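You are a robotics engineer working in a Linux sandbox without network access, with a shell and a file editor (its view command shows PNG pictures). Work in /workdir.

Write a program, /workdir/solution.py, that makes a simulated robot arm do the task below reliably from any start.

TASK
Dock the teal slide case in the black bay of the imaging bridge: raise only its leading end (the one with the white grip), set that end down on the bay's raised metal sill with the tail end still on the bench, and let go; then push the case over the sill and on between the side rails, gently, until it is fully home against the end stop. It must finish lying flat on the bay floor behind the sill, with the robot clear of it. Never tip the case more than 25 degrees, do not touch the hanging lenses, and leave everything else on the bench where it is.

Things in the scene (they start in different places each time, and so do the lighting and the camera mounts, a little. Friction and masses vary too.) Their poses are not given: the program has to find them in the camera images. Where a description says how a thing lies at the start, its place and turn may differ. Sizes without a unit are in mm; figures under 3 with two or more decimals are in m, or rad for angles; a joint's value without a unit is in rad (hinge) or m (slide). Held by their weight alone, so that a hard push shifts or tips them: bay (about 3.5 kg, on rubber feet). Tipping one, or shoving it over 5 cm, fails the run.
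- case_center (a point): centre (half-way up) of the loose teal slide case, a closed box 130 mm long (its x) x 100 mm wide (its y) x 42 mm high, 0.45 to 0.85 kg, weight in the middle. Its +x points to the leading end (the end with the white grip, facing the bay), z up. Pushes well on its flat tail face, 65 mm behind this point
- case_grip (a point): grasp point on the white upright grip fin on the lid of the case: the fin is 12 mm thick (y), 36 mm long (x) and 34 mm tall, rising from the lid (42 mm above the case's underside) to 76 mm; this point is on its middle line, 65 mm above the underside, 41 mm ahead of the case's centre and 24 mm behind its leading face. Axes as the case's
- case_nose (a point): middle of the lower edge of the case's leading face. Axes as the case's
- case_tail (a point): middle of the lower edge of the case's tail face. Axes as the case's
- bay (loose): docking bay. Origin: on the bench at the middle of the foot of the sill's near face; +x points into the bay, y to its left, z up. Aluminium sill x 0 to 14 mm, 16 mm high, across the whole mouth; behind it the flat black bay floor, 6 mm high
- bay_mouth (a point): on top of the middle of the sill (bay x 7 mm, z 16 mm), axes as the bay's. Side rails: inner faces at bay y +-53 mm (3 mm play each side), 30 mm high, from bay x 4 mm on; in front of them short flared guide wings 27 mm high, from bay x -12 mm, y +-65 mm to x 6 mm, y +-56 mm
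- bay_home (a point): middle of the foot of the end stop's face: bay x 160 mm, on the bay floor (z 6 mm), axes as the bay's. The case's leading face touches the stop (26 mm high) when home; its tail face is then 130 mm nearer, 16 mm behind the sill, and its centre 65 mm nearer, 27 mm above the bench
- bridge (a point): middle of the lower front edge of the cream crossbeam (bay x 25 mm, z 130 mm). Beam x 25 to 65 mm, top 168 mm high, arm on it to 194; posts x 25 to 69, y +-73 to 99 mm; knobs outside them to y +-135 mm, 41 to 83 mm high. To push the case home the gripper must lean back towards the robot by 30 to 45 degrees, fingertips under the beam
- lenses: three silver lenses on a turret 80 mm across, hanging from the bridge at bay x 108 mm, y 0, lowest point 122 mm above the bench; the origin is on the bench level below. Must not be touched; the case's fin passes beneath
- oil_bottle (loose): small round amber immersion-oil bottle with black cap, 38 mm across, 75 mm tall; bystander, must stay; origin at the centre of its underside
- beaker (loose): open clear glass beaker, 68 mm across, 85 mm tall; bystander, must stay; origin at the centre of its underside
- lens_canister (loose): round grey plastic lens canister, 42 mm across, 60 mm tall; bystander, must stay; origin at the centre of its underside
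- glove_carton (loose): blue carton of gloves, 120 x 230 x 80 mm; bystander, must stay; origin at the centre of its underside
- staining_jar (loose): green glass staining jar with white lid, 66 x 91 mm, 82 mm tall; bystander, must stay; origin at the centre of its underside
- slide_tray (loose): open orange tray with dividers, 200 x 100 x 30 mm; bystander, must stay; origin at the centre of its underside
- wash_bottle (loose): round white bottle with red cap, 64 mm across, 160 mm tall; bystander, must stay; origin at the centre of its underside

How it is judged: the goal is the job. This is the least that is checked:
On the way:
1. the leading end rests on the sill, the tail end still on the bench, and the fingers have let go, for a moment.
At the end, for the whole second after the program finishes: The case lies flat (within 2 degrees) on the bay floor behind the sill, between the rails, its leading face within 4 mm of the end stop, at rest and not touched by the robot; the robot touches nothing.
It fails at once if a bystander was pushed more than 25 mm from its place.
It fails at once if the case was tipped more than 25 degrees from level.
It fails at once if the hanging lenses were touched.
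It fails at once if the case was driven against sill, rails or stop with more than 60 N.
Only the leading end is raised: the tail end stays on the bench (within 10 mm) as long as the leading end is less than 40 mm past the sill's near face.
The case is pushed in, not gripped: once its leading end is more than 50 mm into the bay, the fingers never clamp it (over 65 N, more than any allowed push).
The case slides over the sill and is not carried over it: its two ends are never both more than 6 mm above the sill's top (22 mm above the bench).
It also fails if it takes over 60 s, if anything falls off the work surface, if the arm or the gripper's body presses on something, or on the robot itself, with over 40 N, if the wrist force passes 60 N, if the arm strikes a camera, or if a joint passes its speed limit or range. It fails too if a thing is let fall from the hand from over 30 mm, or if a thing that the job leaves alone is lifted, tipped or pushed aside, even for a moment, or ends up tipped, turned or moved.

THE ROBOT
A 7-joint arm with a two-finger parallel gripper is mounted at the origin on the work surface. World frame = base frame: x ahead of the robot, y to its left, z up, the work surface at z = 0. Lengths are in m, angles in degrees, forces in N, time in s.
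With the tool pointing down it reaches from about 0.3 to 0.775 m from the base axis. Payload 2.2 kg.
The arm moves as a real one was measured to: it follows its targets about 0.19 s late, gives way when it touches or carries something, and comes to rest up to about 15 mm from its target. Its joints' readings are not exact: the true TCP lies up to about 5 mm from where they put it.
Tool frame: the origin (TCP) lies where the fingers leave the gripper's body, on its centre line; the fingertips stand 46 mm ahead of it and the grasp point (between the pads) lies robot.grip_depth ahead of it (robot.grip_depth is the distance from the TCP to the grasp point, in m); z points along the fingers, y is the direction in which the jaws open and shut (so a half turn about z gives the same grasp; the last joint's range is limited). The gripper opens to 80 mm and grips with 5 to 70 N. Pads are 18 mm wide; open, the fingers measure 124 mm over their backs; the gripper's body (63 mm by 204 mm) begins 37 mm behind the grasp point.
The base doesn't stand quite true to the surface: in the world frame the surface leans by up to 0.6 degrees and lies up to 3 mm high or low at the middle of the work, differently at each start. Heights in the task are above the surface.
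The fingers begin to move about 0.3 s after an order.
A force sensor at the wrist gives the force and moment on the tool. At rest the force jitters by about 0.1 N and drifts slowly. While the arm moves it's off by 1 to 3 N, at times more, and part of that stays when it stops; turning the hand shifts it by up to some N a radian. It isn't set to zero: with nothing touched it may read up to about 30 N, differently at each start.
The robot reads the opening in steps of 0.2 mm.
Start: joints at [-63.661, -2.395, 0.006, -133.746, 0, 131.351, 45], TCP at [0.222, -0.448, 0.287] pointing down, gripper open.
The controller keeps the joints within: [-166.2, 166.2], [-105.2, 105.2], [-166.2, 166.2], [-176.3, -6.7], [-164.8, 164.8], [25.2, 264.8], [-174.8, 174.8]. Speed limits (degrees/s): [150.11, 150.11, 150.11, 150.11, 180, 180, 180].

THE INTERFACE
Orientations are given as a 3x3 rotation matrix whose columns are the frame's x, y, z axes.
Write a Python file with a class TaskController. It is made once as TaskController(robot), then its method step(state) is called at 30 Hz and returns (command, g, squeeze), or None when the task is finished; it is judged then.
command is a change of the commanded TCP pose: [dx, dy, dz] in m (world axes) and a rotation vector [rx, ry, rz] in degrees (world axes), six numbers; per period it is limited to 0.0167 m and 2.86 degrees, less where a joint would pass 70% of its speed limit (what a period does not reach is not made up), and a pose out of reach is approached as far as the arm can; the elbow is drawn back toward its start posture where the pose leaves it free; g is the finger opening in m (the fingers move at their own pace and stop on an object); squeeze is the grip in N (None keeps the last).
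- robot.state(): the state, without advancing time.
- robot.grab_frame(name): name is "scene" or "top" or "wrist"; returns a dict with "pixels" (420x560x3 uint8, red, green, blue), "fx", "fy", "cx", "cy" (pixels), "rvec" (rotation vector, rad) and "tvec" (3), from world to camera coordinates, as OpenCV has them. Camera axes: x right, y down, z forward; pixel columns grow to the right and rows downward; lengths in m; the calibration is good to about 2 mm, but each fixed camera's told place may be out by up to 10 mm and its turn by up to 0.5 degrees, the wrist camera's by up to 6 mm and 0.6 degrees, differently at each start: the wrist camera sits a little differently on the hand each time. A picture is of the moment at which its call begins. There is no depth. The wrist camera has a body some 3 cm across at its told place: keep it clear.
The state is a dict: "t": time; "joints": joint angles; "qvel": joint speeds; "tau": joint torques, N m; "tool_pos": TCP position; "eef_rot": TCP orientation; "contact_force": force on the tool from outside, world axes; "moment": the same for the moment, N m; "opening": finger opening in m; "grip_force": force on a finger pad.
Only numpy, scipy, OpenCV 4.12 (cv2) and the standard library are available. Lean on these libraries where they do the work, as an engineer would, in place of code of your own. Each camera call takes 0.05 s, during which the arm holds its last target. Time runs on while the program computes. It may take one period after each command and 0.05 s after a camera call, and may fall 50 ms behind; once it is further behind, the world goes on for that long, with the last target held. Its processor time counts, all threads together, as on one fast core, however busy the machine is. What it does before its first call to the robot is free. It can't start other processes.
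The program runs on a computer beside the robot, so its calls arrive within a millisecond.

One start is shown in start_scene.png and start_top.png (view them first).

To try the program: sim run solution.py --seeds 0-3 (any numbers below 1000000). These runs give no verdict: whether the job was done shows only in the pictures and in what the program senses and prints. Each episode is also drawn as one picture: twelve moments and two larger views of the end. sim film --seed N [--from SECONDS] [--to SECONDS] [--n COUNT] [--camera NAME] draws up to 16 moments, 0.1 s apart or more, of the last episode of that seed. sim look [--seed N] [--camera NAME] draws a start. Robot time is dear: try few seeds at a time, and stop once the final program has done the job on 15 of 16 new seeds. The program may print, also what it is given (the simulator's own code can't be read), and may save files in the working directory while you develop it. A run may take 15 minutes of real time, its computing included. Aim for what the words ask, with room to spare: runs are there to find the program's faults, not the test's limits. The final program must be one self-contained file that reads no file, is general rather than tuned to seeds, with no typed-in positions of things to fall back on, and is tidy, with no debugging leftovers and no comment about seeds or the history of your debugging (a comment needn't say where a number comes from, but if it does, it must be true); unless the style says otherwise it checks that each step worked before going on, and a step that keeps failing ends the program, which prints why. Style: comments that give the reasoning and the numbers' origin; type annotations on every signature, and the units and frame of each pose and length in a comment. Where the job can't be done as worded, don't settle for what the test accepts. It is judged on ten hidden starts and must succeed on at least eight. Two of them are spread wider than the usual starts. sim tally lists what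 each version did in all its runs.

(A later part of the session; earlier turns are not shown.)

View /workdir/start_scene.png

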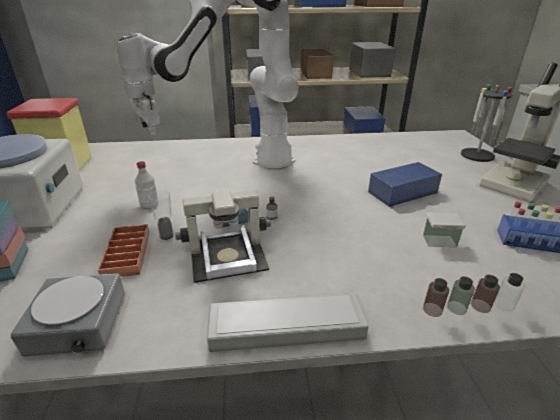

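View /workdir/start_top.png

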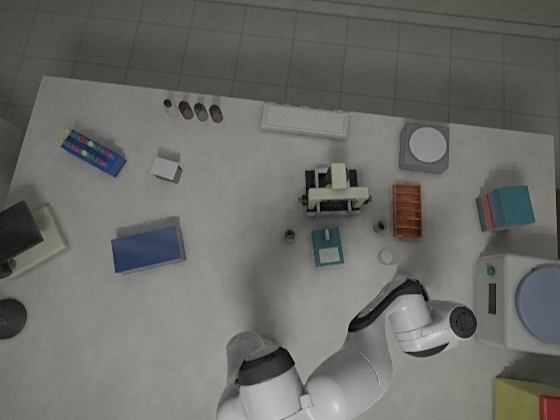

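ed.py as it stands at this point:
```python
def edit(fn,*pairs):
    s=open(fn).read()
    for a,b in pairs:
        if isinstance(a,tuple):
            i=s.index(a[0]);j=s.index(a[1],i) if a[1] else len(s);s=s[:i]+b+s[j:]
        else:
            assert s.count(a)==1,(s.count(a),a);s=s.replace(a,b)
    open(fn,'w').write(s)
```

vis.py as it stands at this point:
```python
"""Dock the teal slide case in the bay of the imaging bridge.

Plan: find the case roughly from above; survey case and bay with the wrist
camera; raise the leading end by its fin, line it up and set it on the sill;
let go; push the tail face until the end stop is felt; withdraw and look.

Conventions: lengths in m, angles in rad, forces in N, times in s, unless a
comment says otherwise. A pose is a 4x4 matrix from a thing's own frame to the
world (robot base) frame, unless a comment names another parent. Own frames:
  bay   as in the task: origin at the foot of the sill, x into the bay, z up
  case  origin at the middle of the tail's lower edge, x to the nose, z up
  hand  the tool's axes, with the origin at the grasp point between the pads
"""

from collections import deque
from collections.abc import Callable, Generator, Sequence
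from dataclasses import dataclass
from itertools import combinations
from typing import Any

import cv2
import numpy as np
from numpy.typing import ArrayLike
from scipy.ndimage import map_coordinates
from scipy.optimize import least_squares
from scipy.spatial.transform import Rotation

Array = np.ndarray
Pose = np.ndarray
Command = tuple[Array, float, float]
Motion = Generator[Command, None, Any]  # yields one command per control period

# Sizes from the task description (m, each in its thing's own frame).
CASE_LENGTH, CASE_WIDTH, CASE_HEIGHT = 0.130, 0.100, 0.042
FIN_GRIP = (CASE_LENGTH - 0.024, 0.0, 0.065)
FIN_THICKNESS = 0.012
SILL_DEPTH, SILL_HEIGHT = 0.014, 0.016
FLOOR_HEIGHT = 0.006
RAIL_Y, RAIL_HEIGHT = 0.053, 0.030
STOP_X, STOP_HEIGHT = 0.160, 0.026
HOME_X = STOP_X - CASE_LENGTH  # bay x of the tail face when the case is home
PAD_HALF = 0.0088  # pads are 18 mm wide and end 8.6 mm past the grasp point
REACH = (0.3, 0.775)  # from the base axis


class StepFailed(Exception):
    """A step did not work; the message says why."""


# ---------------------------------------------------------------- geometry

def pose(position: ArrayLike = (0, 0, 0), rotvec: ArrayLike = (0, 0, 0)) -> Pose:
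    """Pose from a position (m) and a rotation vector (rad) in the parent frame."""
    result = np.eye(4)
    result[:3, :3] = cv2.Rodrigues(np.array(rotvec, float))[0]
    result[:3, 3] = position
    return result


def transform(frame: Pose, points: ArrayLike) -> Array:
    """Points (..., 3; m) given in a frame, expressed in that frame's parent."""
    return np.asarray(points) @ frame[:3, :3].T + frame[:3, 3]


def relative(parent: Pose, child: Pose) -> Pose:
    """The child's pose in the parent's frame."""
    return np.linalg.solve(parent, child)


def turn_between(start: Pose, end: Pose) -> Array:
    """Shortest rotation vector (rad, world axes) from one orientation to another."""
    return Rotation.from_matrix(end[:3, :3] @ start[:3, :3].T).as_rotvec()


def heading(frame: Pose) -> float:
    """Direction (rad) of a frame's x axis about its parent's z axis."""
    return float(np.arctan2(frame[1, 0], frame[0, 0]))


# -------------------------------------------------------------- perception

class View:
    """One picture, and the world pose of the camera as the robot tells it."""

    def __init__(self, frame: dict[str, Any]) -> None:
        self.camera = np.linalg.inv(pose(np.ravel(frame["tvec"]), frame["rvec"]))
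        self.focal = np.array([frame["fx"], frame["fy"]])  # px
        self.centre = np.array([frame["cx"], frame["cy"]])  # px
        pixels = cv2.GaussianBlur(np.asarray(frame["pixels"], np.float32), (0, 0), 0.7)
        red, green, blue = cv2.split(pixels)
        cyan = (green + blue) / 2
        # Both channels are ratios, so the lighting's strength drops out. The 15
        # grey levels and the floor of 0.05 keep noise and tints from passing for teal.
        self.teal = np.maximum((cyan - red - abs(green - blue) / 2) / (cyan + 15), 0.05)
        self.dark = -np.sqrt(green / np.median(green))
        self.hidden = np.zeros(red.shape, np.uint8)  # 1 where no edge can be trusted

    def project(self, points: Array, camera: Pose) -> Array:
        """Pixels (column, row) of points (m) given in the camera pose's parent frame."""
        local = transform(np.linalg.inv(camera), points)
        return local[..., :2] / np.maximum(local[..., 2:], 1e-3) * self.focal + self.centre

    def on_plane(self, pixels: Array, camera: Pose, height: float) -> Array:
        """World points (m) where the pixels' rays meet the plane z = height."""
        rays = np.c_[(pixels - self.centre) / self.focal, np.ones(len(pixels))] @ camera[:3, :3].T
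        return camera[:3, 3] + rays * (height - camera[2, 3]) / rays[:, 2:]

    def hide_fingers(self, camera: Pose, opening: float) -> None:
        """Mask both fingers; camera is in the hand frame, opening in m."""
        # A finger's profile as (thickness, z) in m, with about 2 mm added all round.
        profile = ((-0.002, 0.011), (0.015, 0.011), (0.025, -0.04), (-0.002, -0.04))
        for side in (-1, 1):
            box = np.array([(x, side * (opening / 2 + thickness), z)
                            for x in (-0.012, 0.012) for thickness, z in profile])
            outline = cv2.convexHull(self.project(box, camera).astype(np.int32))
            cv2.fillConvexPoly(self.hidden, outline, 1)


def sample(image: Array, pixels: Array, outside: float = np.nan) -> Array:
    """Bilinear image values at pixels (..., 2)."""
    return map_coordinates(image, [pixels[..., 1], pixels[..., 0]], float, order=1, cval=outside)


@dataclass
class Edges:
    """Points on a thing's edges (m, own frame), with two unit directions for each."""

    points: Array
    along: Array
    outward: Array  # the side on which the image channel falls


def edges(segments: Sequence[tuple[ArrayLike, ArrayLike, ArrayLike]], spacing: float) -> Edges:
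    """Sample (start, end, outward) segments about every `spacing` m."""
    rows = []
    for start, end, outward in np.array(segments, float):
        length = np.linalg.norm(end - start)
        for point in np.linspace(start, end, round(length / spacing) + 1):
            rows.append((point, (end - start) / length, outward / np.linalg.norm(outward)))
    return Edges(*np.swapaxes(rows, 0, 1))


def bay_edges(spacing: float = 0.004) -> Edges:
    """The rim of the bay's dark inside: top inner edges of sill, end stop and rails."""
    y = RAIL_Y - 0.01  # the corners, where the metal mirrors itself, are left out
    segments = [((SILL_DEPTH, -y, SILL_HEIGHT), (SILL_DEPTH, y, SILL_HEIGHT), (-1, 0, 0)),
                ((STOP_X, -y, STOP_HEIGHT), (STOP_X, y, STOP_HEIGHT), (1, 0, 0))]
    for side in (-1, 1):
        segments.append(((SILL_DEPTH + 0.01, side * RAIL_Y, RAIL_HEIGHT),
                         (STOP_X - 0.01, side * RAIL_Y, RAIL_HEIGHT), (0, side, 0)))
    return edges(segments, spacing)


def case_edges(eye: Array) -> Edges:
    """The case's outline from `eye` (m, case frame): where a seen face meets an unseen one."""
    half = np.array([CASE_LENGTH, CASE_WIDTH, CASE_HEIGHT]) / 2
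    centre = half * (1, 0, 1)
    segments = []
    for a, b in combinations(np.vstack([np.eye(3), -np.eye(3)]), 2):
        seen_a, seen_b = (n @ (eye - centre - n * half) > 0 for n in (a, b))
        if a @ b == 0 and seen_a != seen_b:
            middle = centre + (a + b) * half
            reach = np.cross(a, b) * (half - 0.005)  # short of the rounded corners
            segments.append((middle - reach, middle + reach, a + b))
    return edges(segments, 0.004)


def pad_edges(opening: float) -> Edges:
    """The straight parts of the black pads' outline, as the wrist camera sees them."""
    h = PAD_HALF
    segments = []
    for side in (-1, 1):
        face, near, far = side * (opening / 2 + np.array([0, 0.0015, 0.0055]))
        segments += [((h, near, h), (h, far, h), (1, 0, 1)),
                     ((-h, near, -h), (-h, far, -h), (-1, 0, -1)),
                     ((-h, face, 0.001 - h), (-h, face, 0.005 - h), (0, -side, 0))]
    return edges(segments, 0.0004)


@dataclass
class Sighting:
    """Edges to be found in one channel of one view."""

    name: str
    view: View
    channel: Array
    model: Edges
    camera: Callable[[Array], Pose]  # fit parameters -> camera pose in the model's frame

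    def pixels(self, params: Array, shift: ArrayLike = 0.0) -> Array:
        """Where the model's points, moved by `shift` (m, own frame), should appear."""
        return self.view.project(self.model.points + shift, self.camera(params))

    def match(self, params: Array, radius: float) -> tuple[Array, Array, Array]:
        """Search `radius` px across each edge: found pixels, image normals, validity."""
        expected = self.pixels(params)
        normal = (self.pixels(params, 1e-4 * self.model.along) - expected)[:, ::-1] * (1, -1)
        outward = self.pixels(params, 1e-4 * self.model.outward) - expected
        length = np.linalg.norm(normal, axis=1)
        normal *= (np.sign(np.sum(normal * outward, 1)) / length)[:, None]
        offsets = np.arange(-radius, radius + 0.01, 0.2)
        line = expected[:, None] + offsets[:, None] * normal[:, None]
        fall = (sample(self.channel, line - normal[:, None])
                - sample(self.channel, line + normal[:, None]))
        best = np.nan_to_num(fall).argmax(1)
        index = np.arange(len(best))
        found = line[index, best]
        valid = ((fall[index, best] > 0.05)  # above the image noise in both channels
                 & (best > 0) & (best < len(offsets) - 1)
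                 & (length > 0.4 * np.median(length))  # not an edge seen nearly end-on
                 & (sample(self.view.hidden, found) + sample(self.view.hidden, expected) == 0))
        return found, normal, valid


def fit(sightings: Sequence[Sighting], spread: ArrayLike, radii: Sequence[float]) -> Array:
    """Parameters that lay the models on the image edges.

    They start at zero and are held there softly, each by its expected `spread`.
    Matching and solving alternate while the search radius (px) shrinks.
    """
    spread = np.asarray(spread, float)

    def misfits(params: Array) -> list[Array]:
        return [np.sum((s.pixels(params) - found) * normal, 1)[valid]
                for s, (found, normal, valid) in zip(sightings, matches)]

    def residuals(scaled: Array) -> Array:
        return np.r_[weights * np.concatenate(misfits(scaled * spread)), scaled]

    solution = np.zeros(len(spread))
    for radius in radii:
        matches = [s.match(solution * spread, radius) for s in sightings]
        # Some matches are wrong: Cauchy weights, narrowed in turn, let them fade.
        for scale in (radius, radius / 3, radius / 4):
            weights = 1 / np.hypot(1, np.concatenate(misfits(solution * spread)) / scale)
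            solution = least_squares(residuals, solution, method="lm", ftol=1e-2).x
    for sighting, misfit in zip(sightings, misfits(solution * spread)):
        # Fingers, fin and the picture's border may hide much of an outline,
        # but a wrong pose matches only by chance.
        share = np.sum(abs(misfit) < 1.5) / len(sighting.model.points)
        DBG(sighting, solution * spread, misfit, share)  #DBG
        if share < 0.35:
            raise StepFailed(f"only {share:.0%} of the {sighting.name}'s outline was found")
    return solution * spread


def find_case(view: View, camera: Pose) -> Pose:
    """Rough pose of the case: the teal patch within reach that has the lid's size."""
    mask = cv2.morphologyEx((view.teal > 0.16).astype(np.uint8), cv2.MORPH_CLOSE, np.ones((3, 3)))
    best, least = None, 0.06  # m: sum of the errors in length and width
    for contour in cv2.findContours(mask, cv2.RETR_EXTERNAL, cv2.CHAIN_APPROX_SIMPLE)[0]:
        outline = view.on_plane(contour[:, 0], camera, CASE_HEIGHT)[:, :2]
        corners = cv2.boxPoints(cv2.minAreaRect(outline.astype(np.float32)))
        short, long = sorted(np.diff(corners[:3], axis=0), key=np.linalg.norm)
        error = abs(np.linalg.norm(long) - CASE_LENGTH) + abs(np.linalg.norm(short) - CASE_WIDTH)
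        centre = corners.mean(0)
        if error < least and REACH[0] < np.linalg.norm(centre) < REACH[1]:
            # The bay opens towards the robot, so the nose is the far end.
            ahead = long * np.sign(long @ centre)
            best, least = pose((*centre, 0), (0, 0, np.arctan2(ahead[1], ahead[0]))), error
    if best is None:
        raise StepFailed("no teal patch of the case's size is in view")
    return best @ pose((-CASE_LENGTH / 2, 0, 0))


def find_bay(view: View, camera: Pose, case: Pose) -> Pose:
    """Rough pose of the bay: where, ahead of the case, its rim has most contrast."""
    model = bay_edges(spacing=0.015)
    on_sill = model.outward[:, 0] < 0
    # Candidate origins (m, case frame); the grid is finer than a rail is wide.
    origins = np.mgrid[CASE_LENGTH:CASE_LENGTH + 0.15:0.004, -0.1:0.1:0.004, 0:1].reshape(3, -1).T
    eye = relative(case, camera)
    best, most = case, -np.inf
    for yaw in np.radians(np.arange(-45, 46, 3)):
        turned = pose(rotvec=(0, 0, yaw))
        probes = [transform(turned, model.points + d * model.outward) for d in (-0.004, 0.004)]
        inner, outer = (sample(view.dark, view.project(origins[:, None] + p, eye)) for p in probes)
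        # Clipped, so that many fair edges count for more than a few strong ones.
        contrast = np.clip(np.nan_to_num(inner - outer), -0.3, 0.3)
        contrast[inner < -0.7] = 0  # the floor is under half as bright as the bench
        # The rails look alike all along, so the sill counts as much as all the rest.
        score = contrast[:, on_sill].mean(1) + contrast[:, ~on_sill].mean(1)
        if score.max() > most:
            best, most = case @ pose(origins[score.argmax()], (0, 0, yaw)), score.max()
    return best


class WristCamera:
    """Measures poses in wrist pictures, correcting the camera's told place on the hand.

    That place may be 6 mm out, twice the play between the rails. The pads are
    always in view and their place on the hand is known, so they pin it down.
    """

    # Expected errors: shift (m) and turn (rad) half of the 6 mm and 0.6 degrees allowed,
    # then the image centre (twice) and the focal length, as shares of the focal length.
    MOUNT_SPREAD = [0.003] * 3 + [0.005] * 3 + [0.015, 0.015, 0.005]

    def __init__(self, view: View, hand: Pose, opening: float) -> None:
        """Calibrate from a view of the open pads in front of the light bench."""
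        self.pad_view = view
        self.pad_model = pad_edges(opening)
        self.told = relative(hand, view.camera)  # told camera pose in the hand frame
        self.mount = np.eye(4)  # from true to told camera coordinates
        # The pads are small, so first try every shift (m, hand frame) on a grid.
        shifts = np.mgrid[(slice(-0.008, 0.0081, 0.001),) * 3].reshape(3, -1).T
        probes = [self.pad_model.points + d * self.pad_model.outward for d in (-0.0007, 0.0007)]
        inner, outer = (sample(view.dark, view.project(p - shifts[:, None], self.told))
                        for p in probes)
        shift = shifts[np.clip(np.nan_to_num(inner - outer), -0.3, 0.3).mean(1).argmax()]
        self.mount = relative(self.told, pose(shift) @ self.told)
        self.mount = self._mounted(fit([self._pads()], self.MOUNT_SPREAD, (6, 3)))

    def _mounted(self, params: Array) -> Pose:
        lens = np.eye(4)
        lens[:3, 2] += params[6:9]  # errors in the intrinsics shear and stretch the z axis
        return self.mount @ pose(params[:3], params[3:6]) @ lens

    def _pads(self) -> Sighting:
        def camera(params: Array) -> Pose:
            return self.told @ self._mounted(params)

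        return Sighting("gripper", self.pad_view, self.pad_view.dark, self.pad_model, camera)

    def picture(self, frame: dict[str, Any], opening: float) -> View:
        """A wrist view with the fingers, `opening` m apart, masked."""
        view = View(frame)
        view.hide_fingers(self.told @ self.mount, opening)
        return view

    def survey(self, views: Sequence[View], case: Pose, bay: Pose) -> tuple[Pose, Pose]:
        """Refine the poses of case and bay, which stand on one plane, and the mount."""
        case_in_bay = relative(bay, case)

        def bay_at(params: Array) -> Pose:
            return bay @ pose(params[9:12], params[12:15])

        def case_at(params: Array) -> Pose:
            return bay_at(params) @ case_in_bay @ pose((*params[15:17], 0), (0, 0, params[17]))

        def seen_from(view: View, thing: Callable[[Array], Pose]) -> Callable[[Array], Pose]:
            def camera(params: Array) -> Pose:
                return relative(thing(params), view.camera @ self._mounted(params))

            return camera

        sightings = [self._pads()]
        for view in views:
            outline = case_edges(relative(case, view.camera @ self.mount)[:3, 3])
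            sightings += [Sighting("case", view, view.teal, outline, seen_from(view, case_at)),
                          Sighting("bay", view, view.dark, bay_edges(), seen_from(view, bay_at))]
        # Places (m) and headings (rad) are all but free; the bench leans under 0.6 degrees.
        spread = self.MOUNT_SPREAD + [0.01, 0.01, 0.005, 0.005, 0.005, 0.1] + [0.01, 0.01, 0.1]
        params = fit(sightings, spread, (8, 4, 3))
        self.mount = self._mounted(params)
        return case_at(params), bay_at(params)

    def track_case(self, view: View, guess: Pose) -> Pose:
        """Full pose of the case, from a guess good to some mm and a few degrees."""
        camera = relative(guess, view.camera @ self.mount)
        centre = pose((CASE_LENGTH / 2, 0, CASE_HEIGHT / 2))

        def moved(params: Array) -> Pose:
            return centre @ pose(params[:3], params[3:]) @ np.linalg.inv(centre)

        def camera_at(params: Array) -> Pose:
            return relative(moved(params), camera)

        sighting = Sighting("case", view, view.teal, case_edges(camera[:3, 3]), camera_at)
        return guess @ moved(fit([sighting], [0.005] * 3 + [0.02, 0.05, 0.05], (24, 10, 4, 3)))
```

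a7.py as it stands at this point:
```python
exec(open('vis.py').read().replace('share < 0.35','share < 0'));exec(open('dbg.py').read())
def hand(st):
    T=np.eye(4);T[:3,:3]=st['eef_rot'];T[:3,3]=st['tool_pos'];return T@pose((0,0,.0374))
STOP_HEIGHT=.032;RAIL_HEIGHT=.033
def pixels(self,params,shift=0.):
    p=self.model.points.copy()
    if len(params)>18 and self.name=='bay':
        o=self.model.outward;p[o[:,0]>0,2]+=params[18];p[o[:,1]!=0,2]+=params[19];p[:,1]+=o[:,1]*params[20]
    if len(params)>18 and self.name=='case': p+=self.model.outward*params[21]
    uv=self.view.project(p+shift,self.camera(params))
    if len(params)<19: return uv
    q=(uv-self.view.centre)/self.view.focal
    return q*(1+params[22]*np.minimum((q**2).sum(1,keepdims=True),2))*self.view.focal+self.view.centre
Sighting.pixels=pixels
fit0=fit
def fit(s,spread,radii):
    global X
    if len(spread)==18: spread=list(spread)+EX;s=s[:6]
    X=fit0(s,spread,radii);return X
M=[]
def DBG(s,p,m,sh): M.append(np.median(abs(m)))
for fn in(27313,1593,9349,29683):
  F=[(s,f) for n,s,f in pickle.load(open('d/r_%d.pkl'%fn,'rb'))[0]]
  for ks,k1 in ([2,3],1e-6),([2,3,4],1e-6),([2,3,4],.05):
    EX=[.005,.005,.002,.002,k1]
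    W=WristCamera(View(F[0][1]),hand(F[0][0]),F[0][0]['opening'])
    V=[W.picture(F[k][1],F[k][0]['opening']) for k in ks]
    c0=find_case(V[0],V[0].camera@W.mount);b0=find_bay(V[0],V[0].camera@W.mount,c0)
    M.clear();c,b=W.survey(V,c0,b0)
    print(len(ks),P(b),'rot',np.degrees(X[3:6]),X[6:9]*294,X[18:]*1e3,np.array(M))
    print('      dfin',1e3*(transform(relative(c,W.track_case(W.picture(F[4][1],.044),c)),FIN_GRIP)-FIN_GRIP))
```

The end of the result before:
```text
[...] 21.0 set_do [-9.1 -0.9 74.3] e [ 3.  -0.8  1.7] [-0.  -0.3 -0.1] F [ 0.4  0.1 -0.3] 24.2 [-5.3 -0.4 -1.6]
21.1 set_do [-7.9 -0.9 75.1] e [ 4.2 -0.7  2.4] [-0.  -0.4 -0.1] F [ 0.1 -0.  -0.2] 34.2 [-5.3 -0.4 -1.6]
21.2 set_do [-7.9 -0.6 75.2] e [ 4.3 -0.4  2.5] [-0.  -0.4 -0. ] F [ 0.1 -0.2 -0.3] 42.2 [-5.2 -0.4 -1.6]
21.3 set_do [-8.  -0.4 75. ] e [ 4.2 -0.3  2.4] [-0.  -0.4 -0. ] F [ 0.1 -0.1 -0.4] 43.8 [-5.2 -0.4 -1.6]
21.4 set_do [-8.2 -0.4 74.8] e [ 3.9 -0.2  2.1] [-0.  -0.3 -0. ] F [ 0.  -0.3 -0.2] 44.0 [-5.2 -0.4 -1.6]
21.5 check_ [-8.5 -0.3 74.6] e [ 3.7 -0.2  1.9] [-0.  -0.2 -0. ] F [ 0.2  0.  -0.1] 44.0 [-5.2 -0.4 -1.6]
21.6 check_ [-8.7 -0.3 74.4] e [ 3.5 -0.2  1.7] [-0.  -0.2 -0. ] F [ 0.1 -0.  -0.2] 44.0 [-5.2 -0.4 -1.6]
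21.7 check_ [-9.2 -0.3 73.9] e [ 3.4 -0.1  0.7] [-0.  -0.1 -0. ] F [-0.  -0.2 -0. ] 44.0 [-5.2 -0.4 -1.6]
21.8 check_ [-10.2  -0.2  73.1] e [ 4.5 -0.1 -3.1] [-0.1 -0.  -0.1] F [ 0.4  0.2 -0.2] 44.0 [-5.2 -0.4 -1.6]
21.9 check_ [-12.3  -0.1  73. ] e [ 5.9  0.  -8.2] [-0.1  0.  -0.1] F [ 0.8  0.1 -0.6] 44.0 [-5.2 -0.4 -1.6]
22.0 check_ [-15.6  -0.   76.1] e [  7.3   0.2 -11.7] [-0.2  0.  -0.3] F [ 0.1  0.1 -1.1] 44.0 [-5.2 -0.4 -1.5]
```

```bash
cd /workdir; python3 - <<'E'
from ed import edit
edit('vis.py',
('''RAIL_Y, RAIL_HEIGHT = 0.053, 0.030
STOP_X, STOP_HEIGHT = 0.160, 0.026
''','''RAIL_Y = 0.053
RAIL_TOP = FLOOR_HEIGHT + 0.030  # in the pictures, the rails' 30 mm count from the bay floor
STOP_X = 0.160
'''),
(('    """The rim of the bay','    return edges(segments, spacing)'),'''    """The rim of the bay's dark inside: the top inner edges of the sill and the rails."""
    y = RAIL_Y - 0.01  # the corners, where the metal mirrors itself, are left out
    segments = [((SILL_DEPTH, -y, SILL_HEIGHT), (SILL_DEPTH, y, SILL_HEIGHT), (-1, 0, 0))]
    for side in (-1, 1):
        segments.append(((SILL_DEPTH + 0.01, side * RAIL_Y, RAIL_TOP),
                         (STOP_X - 0.02, side * RAIL_Y, RAIL_TOP), (0, side, 0)))
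'''),
('-np.sqrt(green / np.median(green))','-np.minimum(green / np.median(green), 0.8)  # highlights are cut off'),
('inner < -0.7','inner < -0.5'),
('middle = centre + (a + b) * half','middle = centre + (a + b) * (half - 0.0003)  # the edges are slightly rounded'),
('# short of the rounded corners','# short of the corners'),
('''    def track_case(self, view: View, guess: Pose) -> Pose:
        """Full pose of the case, from a guess good to some mm and a few degrees."""''','''    def track_case(self, view: View, guess: Pose) -> Pose:
        """Full pose of the case, from a guess good to some mm and a few degrees."""'''),
('(24, 10, 4, 3)','(18, 10, 4, 3)'),
)
E
cat > rp.py <<'E'
exec(open('vis.py').read());exec(open('dbg.py').read())
import sys
np.set_printoptions(precision=1)
def hand(st):
    T=np.eye(4);T[:3,:3]=st['eef_rot'];T[:3,3]=st['tool_pos'];return T@pose((0,0,.0374))
M=[]
def DBG(s,p,m,sh): M.append('%s%.2f/%.2f'%(s.name[0],sh,np.median(abs(m))))
for fn in sys.argv[1:]:
    F,L,bay0,_,S=pickle.load(open(fn,'rb'));F=[(s,f) for n,s,f in F];M.clear()
    W=WristCamera(View(F[0][1]),hand(F[0][0]),F[0][0]['opening'])
    pic=lambda k:W.picture(F[k][1],F[k][0]['opening'])
    v=pic(2);c0=find_case(v,v.camera@W.mount);b0=find_bay(v,v.camera@W.mount,c0)
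    c,b1=W.survey([v],c0,b0);c,b=W.survey([v,pic(3)],c,b1)
    print(fn,P(b),'rough',P(relative(b,b0)),'far',P(relative(b,b1)),*M)
    for k,ph,g,_ in S:
        if k==4:g=c
        M.clear();t=W.track_case(pic(k),g)
        print('   ',ph,*(1e3*transform(relative(b,t),[(0,0,0),(.13,0,0)])),*M)
        if k==4:
            d=transform(t,FIN_GRIP)-transform(c,FIN_GRIP);b=pose(d)@b;print('      shift',d*1e3)
    Q=[(1e3*transform(relative(b,h),(-PAD_HALF,0,PAD_HALF)),f@b[:3,:3]) for st,ph,h,t,f in L if ph=='push']
    print('    first touch',next(p for p,f in Q if f[0]<-1.2),'end',Q[-1][0])
E
OMP_NUM_THREADS=1 python3 rp.py d/r_*
```

```text
d/r_1593.pkl [594.9  91.9  -0.9] [0.1 0.5 9.1] rough [-1.  -6.5  0.9] [-0.1 -0.5 -1.2] far [-0.1 -5.   0.1] [-0.2 -0.2 -0.8] g0.67/0.06 g0.67/0.05 c0.96/0.23 b0.93/0.21 g0.67/0.04 c0.96/0.22 b0.93/0.24 c0.74/0.29 b0.96/0.24
    grip_fin [-187.7   -3.4   -0.6] [-57.9 -11.2   1.2] c0.56/0.20
      shift [-0.7 -1.7  0.9]
    grip_fin [-186.7   -1.4   -1.6] [-56.9  -7.7   0.3] c0.60/0.20
    raise_nose [-188.3   -1.     0.2] [-60.4  -7.7  22.2] c0.60/0.20
    enter_mouth [-149.2    1.6   -0.9] [-21.8   1.8  25.2] c0.59/0.20
    enter_mouth [-120.8    1.3   -0.6] [ 7.2  1.8 21.9] c0.59/0.22
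    check_seated [-114.9    2.8    0.5] [13.9  3.8 18.2] c0.61/0.33
    after [25.5  3.5 11.9] [155.5   3.1  10.9] c0.80/0.56
    first touch [-122.6    2.4   21.7] end [29.   2.2 38.3]
d/r_27313.pkl [588.1  23.7   3.7] [  0.3   0.1 -10.4] rough [ 1.4 -6.2 -3.6] [-0.3 -0.1  2.2] far [ 0.4 -2.8 -0.1] [-0.2  0.1 -0.6] g0.67/0.09 g0.67/0.04 c0.97/0.22 b0.77/0.21 g0.67/0.02 c0.97/0.39 b0.76/0.39 c0.94/0.39 b0.94/0.40
    grip_fin [-174.7   19.2   -1.4] [-46.2  38.5   0.4] c0.55/0.20
      shift [-1.7 -0.   0.1]
    grip_fin [-173.3   20.3   -1.5] [-44.9  40.1   0.3] c0.61/0.19
    raise_nose [-175.5   21.     0.9] [-48.5  39.   22.3] c0.60/0.21
    enter_mouth [-160.5    3.1   -0.9] [-32.8   2.3  23.5] c0.59/0.21
    enter_mouth [-120.     0.9   -0.2] [ 8.   1.1 22.6] c0.59/0.20
    check_seated [-112.6    0.     1.5] [16.1  2.1 19.5] c0.70/0.28
    after [27.8  2.5 10.1] [157.8   3.3  10.8] c0.84/0.36
    first touch [-121.2   -0.5   22.4] end [28.4  1.8 38.4]
d/r_29683.pkl [582.6 -51.6  -3.3] [0.1 0.2 1.6] rough [-3.6 -3.2  3.2] [-0.1 -0.2 -1.9] far [-1.5 -6.6  0.1] [-0.2  0.2 -1.1] g0.67/0.10 g0.67/0.02 c0.96/0.22 b0.90/0.26 g0.67/0.16 c0.96/0.37 b0.90/0.42 c0.85/0.40 b1.00/0.40
    grip_fin [-191.8    8.5   -2.6] [-65.2 -21.    1.1] c0.55/0.23
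      shift [-0.8 -2.1  0.4]
    grip_fin [-190.6   11.4   -3. ] [-64.  -17.7   0.8] c0.59/0.21
    raise_nose [-192.3   11.7   -0.6] [-67.9 -18.1  22.4] c0.58/0.20
    enter_mouth [-153.4    3.8   -1.2] [-26.9   2.5  28.6] c0.47/0.25
    enter_mouth [-125.2    3.1    0. ] [ 2.6  1.6 23.9] c0.49/0.20
    check_seated [-119.5    4.     0.1] [ 8.8  4.1 20.9] c0.67/0.28
    after [27.5  0.1  9.9] [157.4  -0.3  13.1] c0.88/0.35
    first touch [-127.     4.4   19.6] end [28.   0.3 41.9]
d/r_9349.pkl [580.4  36.6  -0.2] [ 0.6  0.3 -8.4] rough [-1.9 -2.9  0.2] [-0.6 -0.3 -2.7] far [ 0.5 -6.2 -0.8] [-0.5 -0.1 -1. ] g0.67/0.14 g0.67/0.15 c0.96/0.20 b0.85/0.21 g0.67/0.13 c0.96/0.31 b0.85/0.39 c0.86/0.40 b0.96/0.39
    grip_fin [-178.3   33.1   -0.6] [-53.9  -4.9   0.9] c0.76/0.22
      shift [-0.8 -0.7  0.6]
    grip_fin [-177.3   35.1   -1.3] [-52.4  -0.9  -0. ] c0.65/0.22
    raise_nose [-177.2   36.3    1.5] [-54.1  -0.4  21.4] c0.61/0.20
    enter_mouth [-149.9    1.7   -0.5] [-22.3   1.   24.1] c0.61/0.21
    enter_mouth [-119.8    1.1    0.2] [ 8.1  0.3 23.5] c0.61/0.20
    check_seated [-115.1    2.3    0.2] [13.6  3.7 18.2] c0.72/0.37
    after [26.1  3.  11.2] [156.1   3.8  10.4] c0.88/0.39
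    first touch [-123.2    0.8   22.2] end [27.7  1.4 38. ]
```

```bash
cd /workdir; cp vis.py vis_nostop.py; python3 - <<'E'
from ed import edit
edit('vis.py',
('''RAIL_Y = 0.053
RAIL_TOP = FLOOR_HEIGHT + 0.030  # in the pictures, the rails' 30 mm count from the bay floor
STOP_X = 0.160
''','''RAIL_Y, STOP_X = 0.053, 0.160
# The pictures show that the heights of rails and end stop count from the bay floor.
RAIL_TOP, STOP_TOP = FLOOR_HEIGHT + 0.030, FLOOR_HEIGHT + 0.026
'''),
("the top inner edges of the sill and the rails","top inner edges of sill, end stop and rails"),
("(-1, 0, 0))]\n","(-1, 0, 0)),\n                ((STOP_X, -y, STOP_TOP), (STOP_X, y, STOP_TOP), (1, 0, 0))]\n"))
edit('a7.py',("STOP_HEIGHT=.032;RAIL_HEIGHT=.033",""),(",([2,3,4],1e-6),([2,3,4],.05)",","))
E
export OMP_NUM_THREADS=1; python3 a7.py; python3 rp.py d/r_*
```

```text
2 [586.12  24.34   5.13] [  0.18  -0.23 -10.46] rot [ 0.14  0.18 -0.04] [4.41 0.84 0.65] [-0.15 -0.39 -1.14 -0.11 -0.  ] [0.1  0.22 0.21 0.21 0.16]
      dfin [-0.48 -0.19 -0.89]
2 [593.45  91.43   0.05] [0.12 0.03 9.08] rot [ 0.12  0.25 -0.13] [ 5.44 -0.52 -0.14] [ 0.82  0.13 -0.99  0.17 -0.  ] [0.09 0.26 0.25 0.27 0.22]
      dfin [ 0.34 -1.57  0.59]
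2 [579.35  36.64   0.42] [ 0.5  -0.04 -8.49] rot [ 0.34  0.19 -0.18] [ 5.63  1.4  -0.72] [-7.96  1.53 -1.22  0.13 -0.  ] [0.17 0.25 0.24 0.37 0.2 ]
      dfin [ 0.09 -0.82  0.5 ]
2 [580.45 -52.26  -2.41] [ 0.24 -0.26  1.39] rot [ 0.15  0.16 -0.05] [ 6.28 -2.81  1.46] [ 2.03  1.63 -1.73  0.08 -0.  ] [0.06 0.2  0.42 0.22 0.22]
      dfin [ 1.21 -1.96  0.26]
d/r_1593.pkl [592.8  90.9   0.9] [ 0.  -0.2  9. ] rough [ 1.2 -5.8 -0.9] [-0.   0.2 -1.1] far [-4.9 -5.7 -0.3] [-0.  -0.6 -0.4] g0.67/0.06 g0.67/0.05 c0.96/0.32 b0.70/1.18 g0.67/0.11 c0.96/0.29 b0.74/0.38 c0.74/0.29 b0.83/0.64
    grip_fin [-185.9   -3.     0.4] [-56.1 -10.8   0.1] c0.55/0.20
      shift [ 0.8 -1.3  0.2]
    grip_fin [-186.5   -1.2    0.2] [-56.6  -7.4  -0.2] c0.60/0.19
    raise_nose [-188.1   -0.8    1.8] [-59.8  -7.4  21.8] c0.60/0.19
    enter_mouth [-149.1    1.9    0.4] [-21.3   2.1  24.3] c0.59/0.19
    enter_mouth [-120.6    1.7    0.3] [ 7.8  2.2 20.6] c0.59/0.22
    check_seated [-115.3    3.     1.4] [13.8  4.1 16.4] c0.61/0.30
    after [25.4  3.7 10.3] [155.4   3.3   7.3] c0.80/0.53
    first touch [-121.7    2.6   22. ] end [30.1  2.7 36.9]
d/r_27313.pkl [587.3  24.1   4.8] [  0.2  -0.3 -10.8] rough [ 2.3 -6.4 -4.8] [-0.2  0.3  2.6] far [ 1.5 -3.1 -1.3] [-0.2  0.6 -0.2] g0.67/0.09 g0.67/0.03 c0.97/0.27 b0.61/0.21 g0.67/0.05 c0.97/0.27 b0.59/0.55 c0.95/0.23 b0.86/0.68
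    grip_fin [-174.3   17.5   -0.5] [-45.9  37.8  -0.3] c0.57/0.20
      shift [-1.  -0.  -0.3]
    grip_fin [-173.6   18.4   -0.1] [-45.3  39.3  -0. ] c0.61/0.19
    raise_nose [-175.7   19.1    2.2] [-48.6  38.2  21.9] c0.60/0.23
    enter_mouth [-160.6    1.4    0.3] [-32.6   1.6  22.9] c0.59/0.20
    enter_mouth [-120.    -0.5    0.6] [ 8.2  0.7 21.7] c0.59/0.19
    check_seated [-112.8   -1.2    2. ] [16.1  1.8 18.3] c0.70/0.28
    after [27.8  2.3  8.8] [157.8   4.2   7.9] c0.84/0.36
    first touch [-120.8   -1.8   22.7] end [29.   1.6 37.4]
d/r_29683.pkl [580.  -51.7  -1.5] [-0.1 -0.6  0.4] rough [ 3.  -4.1  1.5] [ 0.1  0.6 -0.8] far [-4.  -7.  -0.4] [ 0.   0.2 -0.2] g0.67/0.10 g0.67/0.04 c0.96/0.26 b0.79/0.97 g0.67/0.12 c0.96/0.35 b0.73/0.99 c0.84/0.22 b0.68/0.71
    grip_fin [-189.9    5.     0. ] [-62.8 -22.2  -0.2] c0.55/0.23
      shift [ 1.2 -2.  -0.2]
    grip_fin [-190.6    7.9    0.2] [-63.4 -19.    0. ] c0.59/0.22
    raise_nose [-192.6    8.2    2.5] [-67.1 -19.5  21.8] c0.59/0.21
    enter_mouth [-153.5    0.9    1.2] [-26.2   1.7  27.3] c0.48/0.20
    enter_mouth [-125.3    0.8    2.1] [ 3.1  1.4 22.3] c0.50/0.21
    check_seated [-119.7    1.5    0.9] [ 9.1  3.8 18.2] c0.68/0.27
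    after [28.4  0.1  6.4] [158.3   2.1   6.1] c0.88/0.37
    first touch [-126.1    1.8   20.3] end [29.2  0.7 40.4]
d/r_9349.pkl [581.3  36.3  -0.5] [ 0.3  1.  -8.5] rough [-4.1 -6.6  0.5] [-0.3 -1.   0.4] far [ 5.  -5.1  0.4] [-0.3 -0.2 -0.8] g0.67/0.14 g0.67/0.17 c0.96/0.24 b0.90/0.37 g0.67/0.13 c0.96/0.41 b0.88/0.54 c0.84/0.40 b0.77/0.67
    grip_fin [-178.9   32.8   -2.8] [-54.5  -5.    0.8] c0.75/0.22
      shift [-1.6 -0.4  0.2]
    grip_fin [-177.    34.8   -3.1] [-52.1  -1.1   0.3] c0.65/0.27
    raise_nose [-177.1   35.9   -0.2] [-54.3  -0.7  21.9] c0.61/0.21
    enter_mouth [-149.6    1.5   -2. ] [-22.4   0.8  24.9] c0.61/0.21
    enter_mouth [-119.5    0.9   -1. ] [ 8.   0.2 24.6] c0.61/0.20
    check_seated [-114.9    2.1   -0. ] [13.5  3.4 20.1] c0.71/0.30
    after [26.1  2.8 13.4] [156.1   3.7  15. ] c0.89/0.36
    first touch [-123.5    0.4   21.5] end [27.1  1.2 39. ]
```

```bash
cd /workdir; cp vis_nostop.py vis.py; python3 - <<'E'
from ed import edit
edit('vis.py',
('''    for side in (-1, 1):
        segments.append(((SILL_DEPTH + 0.01, side * RAIL_Y, RAIL_TOP),
                         (STOP_X - 0.02, side * RAIL_Y, RAIL_TOP), (0, side, 0)))
''','''    for side in (-1, 1):
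        y = side * (RAIL_Y - 0.0011)  # measured: in pictures the bright metal looks that much wider
        segments.append(((SILL_DEPTH + 0.01, y, RAIL_TOP), (STOP_X - 0.02, y, RAIL_TOP),
                         (0, side, 0)))
'''),
('''    """The rim of the bay's dark inside: the top inner edges of the sill and the rails."""''',
'''    """The rim of the bay's dark inside: the top inner edges of the sill and the rails.

    The end stop is of no use: it mirrors the bright disc on the bay floor.
    """'''))
E
export OMP_NUM_THREADS=1; python3 rp.py d/r_*
```

```text
d/r_1593.pkl [592.8  91.3   0.5] [0.1 0.1 9. ] rough [ 1.1 -6.2 -0.5] [-0.1 -0.1 -1.1] far [ 0.7 -4.7  0.5] [-0.2 -0.2 -0.7] g0.67/0.06 g0.67/0.08 c0.96/0.21 b0.90/0.20 g0.67/0.07 c0.96/0.22 b0.90/0.21 c0.74/0.23 b0.95/0.21
    grip_fin [-185.9   -3.4    0.5] [-56.1 -11.1  -0.1] c0.55/0.17
      shift [ 0.8 -1.5  0. ]
    grip_fin [-186.6   -1.4    0.4] [-56.7  -7.6  -0.1] c0.60/0.19
    raise_nose [-188.4   -1.     2. ] [-60.   -7.5  21.8] c0.60/0.21
    enter_mouth [-149.2    1.7    0.7] [-21.4   2.1  24.5] c0.59/0.19
    enter_mouth [-120.8    1.5    0.8] [ 7.6  2.  20.9] c0.59/0.22
    check_seated [-115.     3.1    1.3] [14.2  4.2 15.5] c0.59/0.37
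    after [26.2  3.7  9.9] [156.1   3.3   6.9] c0.79/0.55
    first touch [-121.8    2.4   22. ] end [30.   2.5 37.5]
d/r_27313.pkl [586.4  24.4   5. ] [  0.1  -0.2 -10.5] rough [ 3.2 -6.6 -5. ] [-0.1  0.2  2.3] far [ 1.8 -3.9  0.5] [-0.2  0.1 -0.4] g0.67/0.09 g0.67/0.02 c0.97/0.21 b0.74/0.20 g0.67/0.08 c0.97/0.22 b0.74/0.20 c0.95/0.20 b0.93/0.20
    grip_fin [-173.4   18.3   -0.5] [-44.9  38.   -0.6] c0.56/0.20
      shift [-0.7 -0.3 -0.6]
    grip_fin [-173.2   19.4    0.1] [-44.8  39.7  -0. ] c0.61/0.20
    raise_nose [-175.4   20.1    2.5] [-48.2  38.6  21.8] c0.60/0.21
    enter_mouth [-160.3    2.3    0.6] [-32.2   1.9  22.8] c0.59/0.21
    enter_mouth [-119.8    0.2    0.9] [ 8.6  0.8 21.6] c0.59/0.21
    check_seated [-112.4   -0.4    1.7] [16.6  2.  17.8] c0.70/0.27
    after [28.5  2.6  8.2] [158.5   3.8   6.9] c0.84/0.35
    first touch [-120.3   -1.2   22.5] end [29.4  1.4 37.6]
d/r_29683.pkl [580.5 -52.   -2. ] [ 0.2 -0.3  1.4] rough [-1.5 -2.9  2. ] [-0.2  0.3 -1.8] far [-0.8 -5.6  0.6] [-0.2  0.2 -0.8] g0.67/0.10 g0.67/0.04 c0.96/0.22 b0.90/0.21 g0.67/0.10 c0.95/0.21 b0.89/0.39 c0.85/0.22 b1.00/0.37
    grip_fin [-190.1    8.4   -1. ] [-63.4 -20.7   0.1] c0.55/0.23
      shift [ 0.7 -2.1 -0.1]
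    grip_fin [-190.4   11.5   -0.9] [-63.7 -17.5   0.4] c0.59/0.22
    raise_nose [-192.4   11.8    1.4] [-67.5 -17.8  22.1] c0.59/0.22
    enter_mouth [-153.3    3.8    0.4] [-26.2   2.8  27.7] c0.48/0.19
    enter_mouth [-125.1    3.3    1.4] [ 3.1  2.  22.9] c0.49/0.17
    check_seated [-119.5    4.1    0.6] [ 9.2  4.5 19.1] c0.68/0.27
    after [28.3  0.4  7.6] [158.3   0.3   8.4] c0.88/0.36
    first touch [-126.2    4.5   20. ] end [28.9  0.8 40.9]
d/r_9349.pkl [578.5  36.8   1.1] [ 0.5 -0.1 -8.5] rough [-0.  -2.9 -1.1] [-0.5  0.1 -2.6] far [ 1.5 -6.  -0.3] [-0.5 -0.1 -0.8] g0.67/0.14 g0.67/0.13 c0.96/0.21 b0.83/0.20 g0.67/0.10 c0.96/0.22 b0.83/0.20 c0.87/0.38 b0.96/0.20
    grip_fin [-177.3   32.9    0.5] [-52.9  -4.8  -0.1] c0.76/0.22
      shift [ 0.1 -0.8 -0. ]
    grip_fin [-177.2   34.9    0.5] [-52.3  -0.8  -0.5] c0.64/0.26
    raise_nose [-176.9   36.1    3.2] [-53.4  -0.4  20.8] c0.61/0.20
    enter_mouth [-149.6    1.4    0.9] [-21.5   0.9  23.3] c0.61/0.20
    enter_mouth [-119.5    0.9    1.3] [ 8.7  0.3 22.5] c0.61/0.21
    check_seated [-114.7    2.1    0.3] [14.3  3.7 16.7] c0.72/0.32
    after [27.   3.1  9.2] [157.    4.2   6.3] c0.89/0.34
    first touch [-122.     0.5   22.4] end [29.   1.4 37.1]
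```

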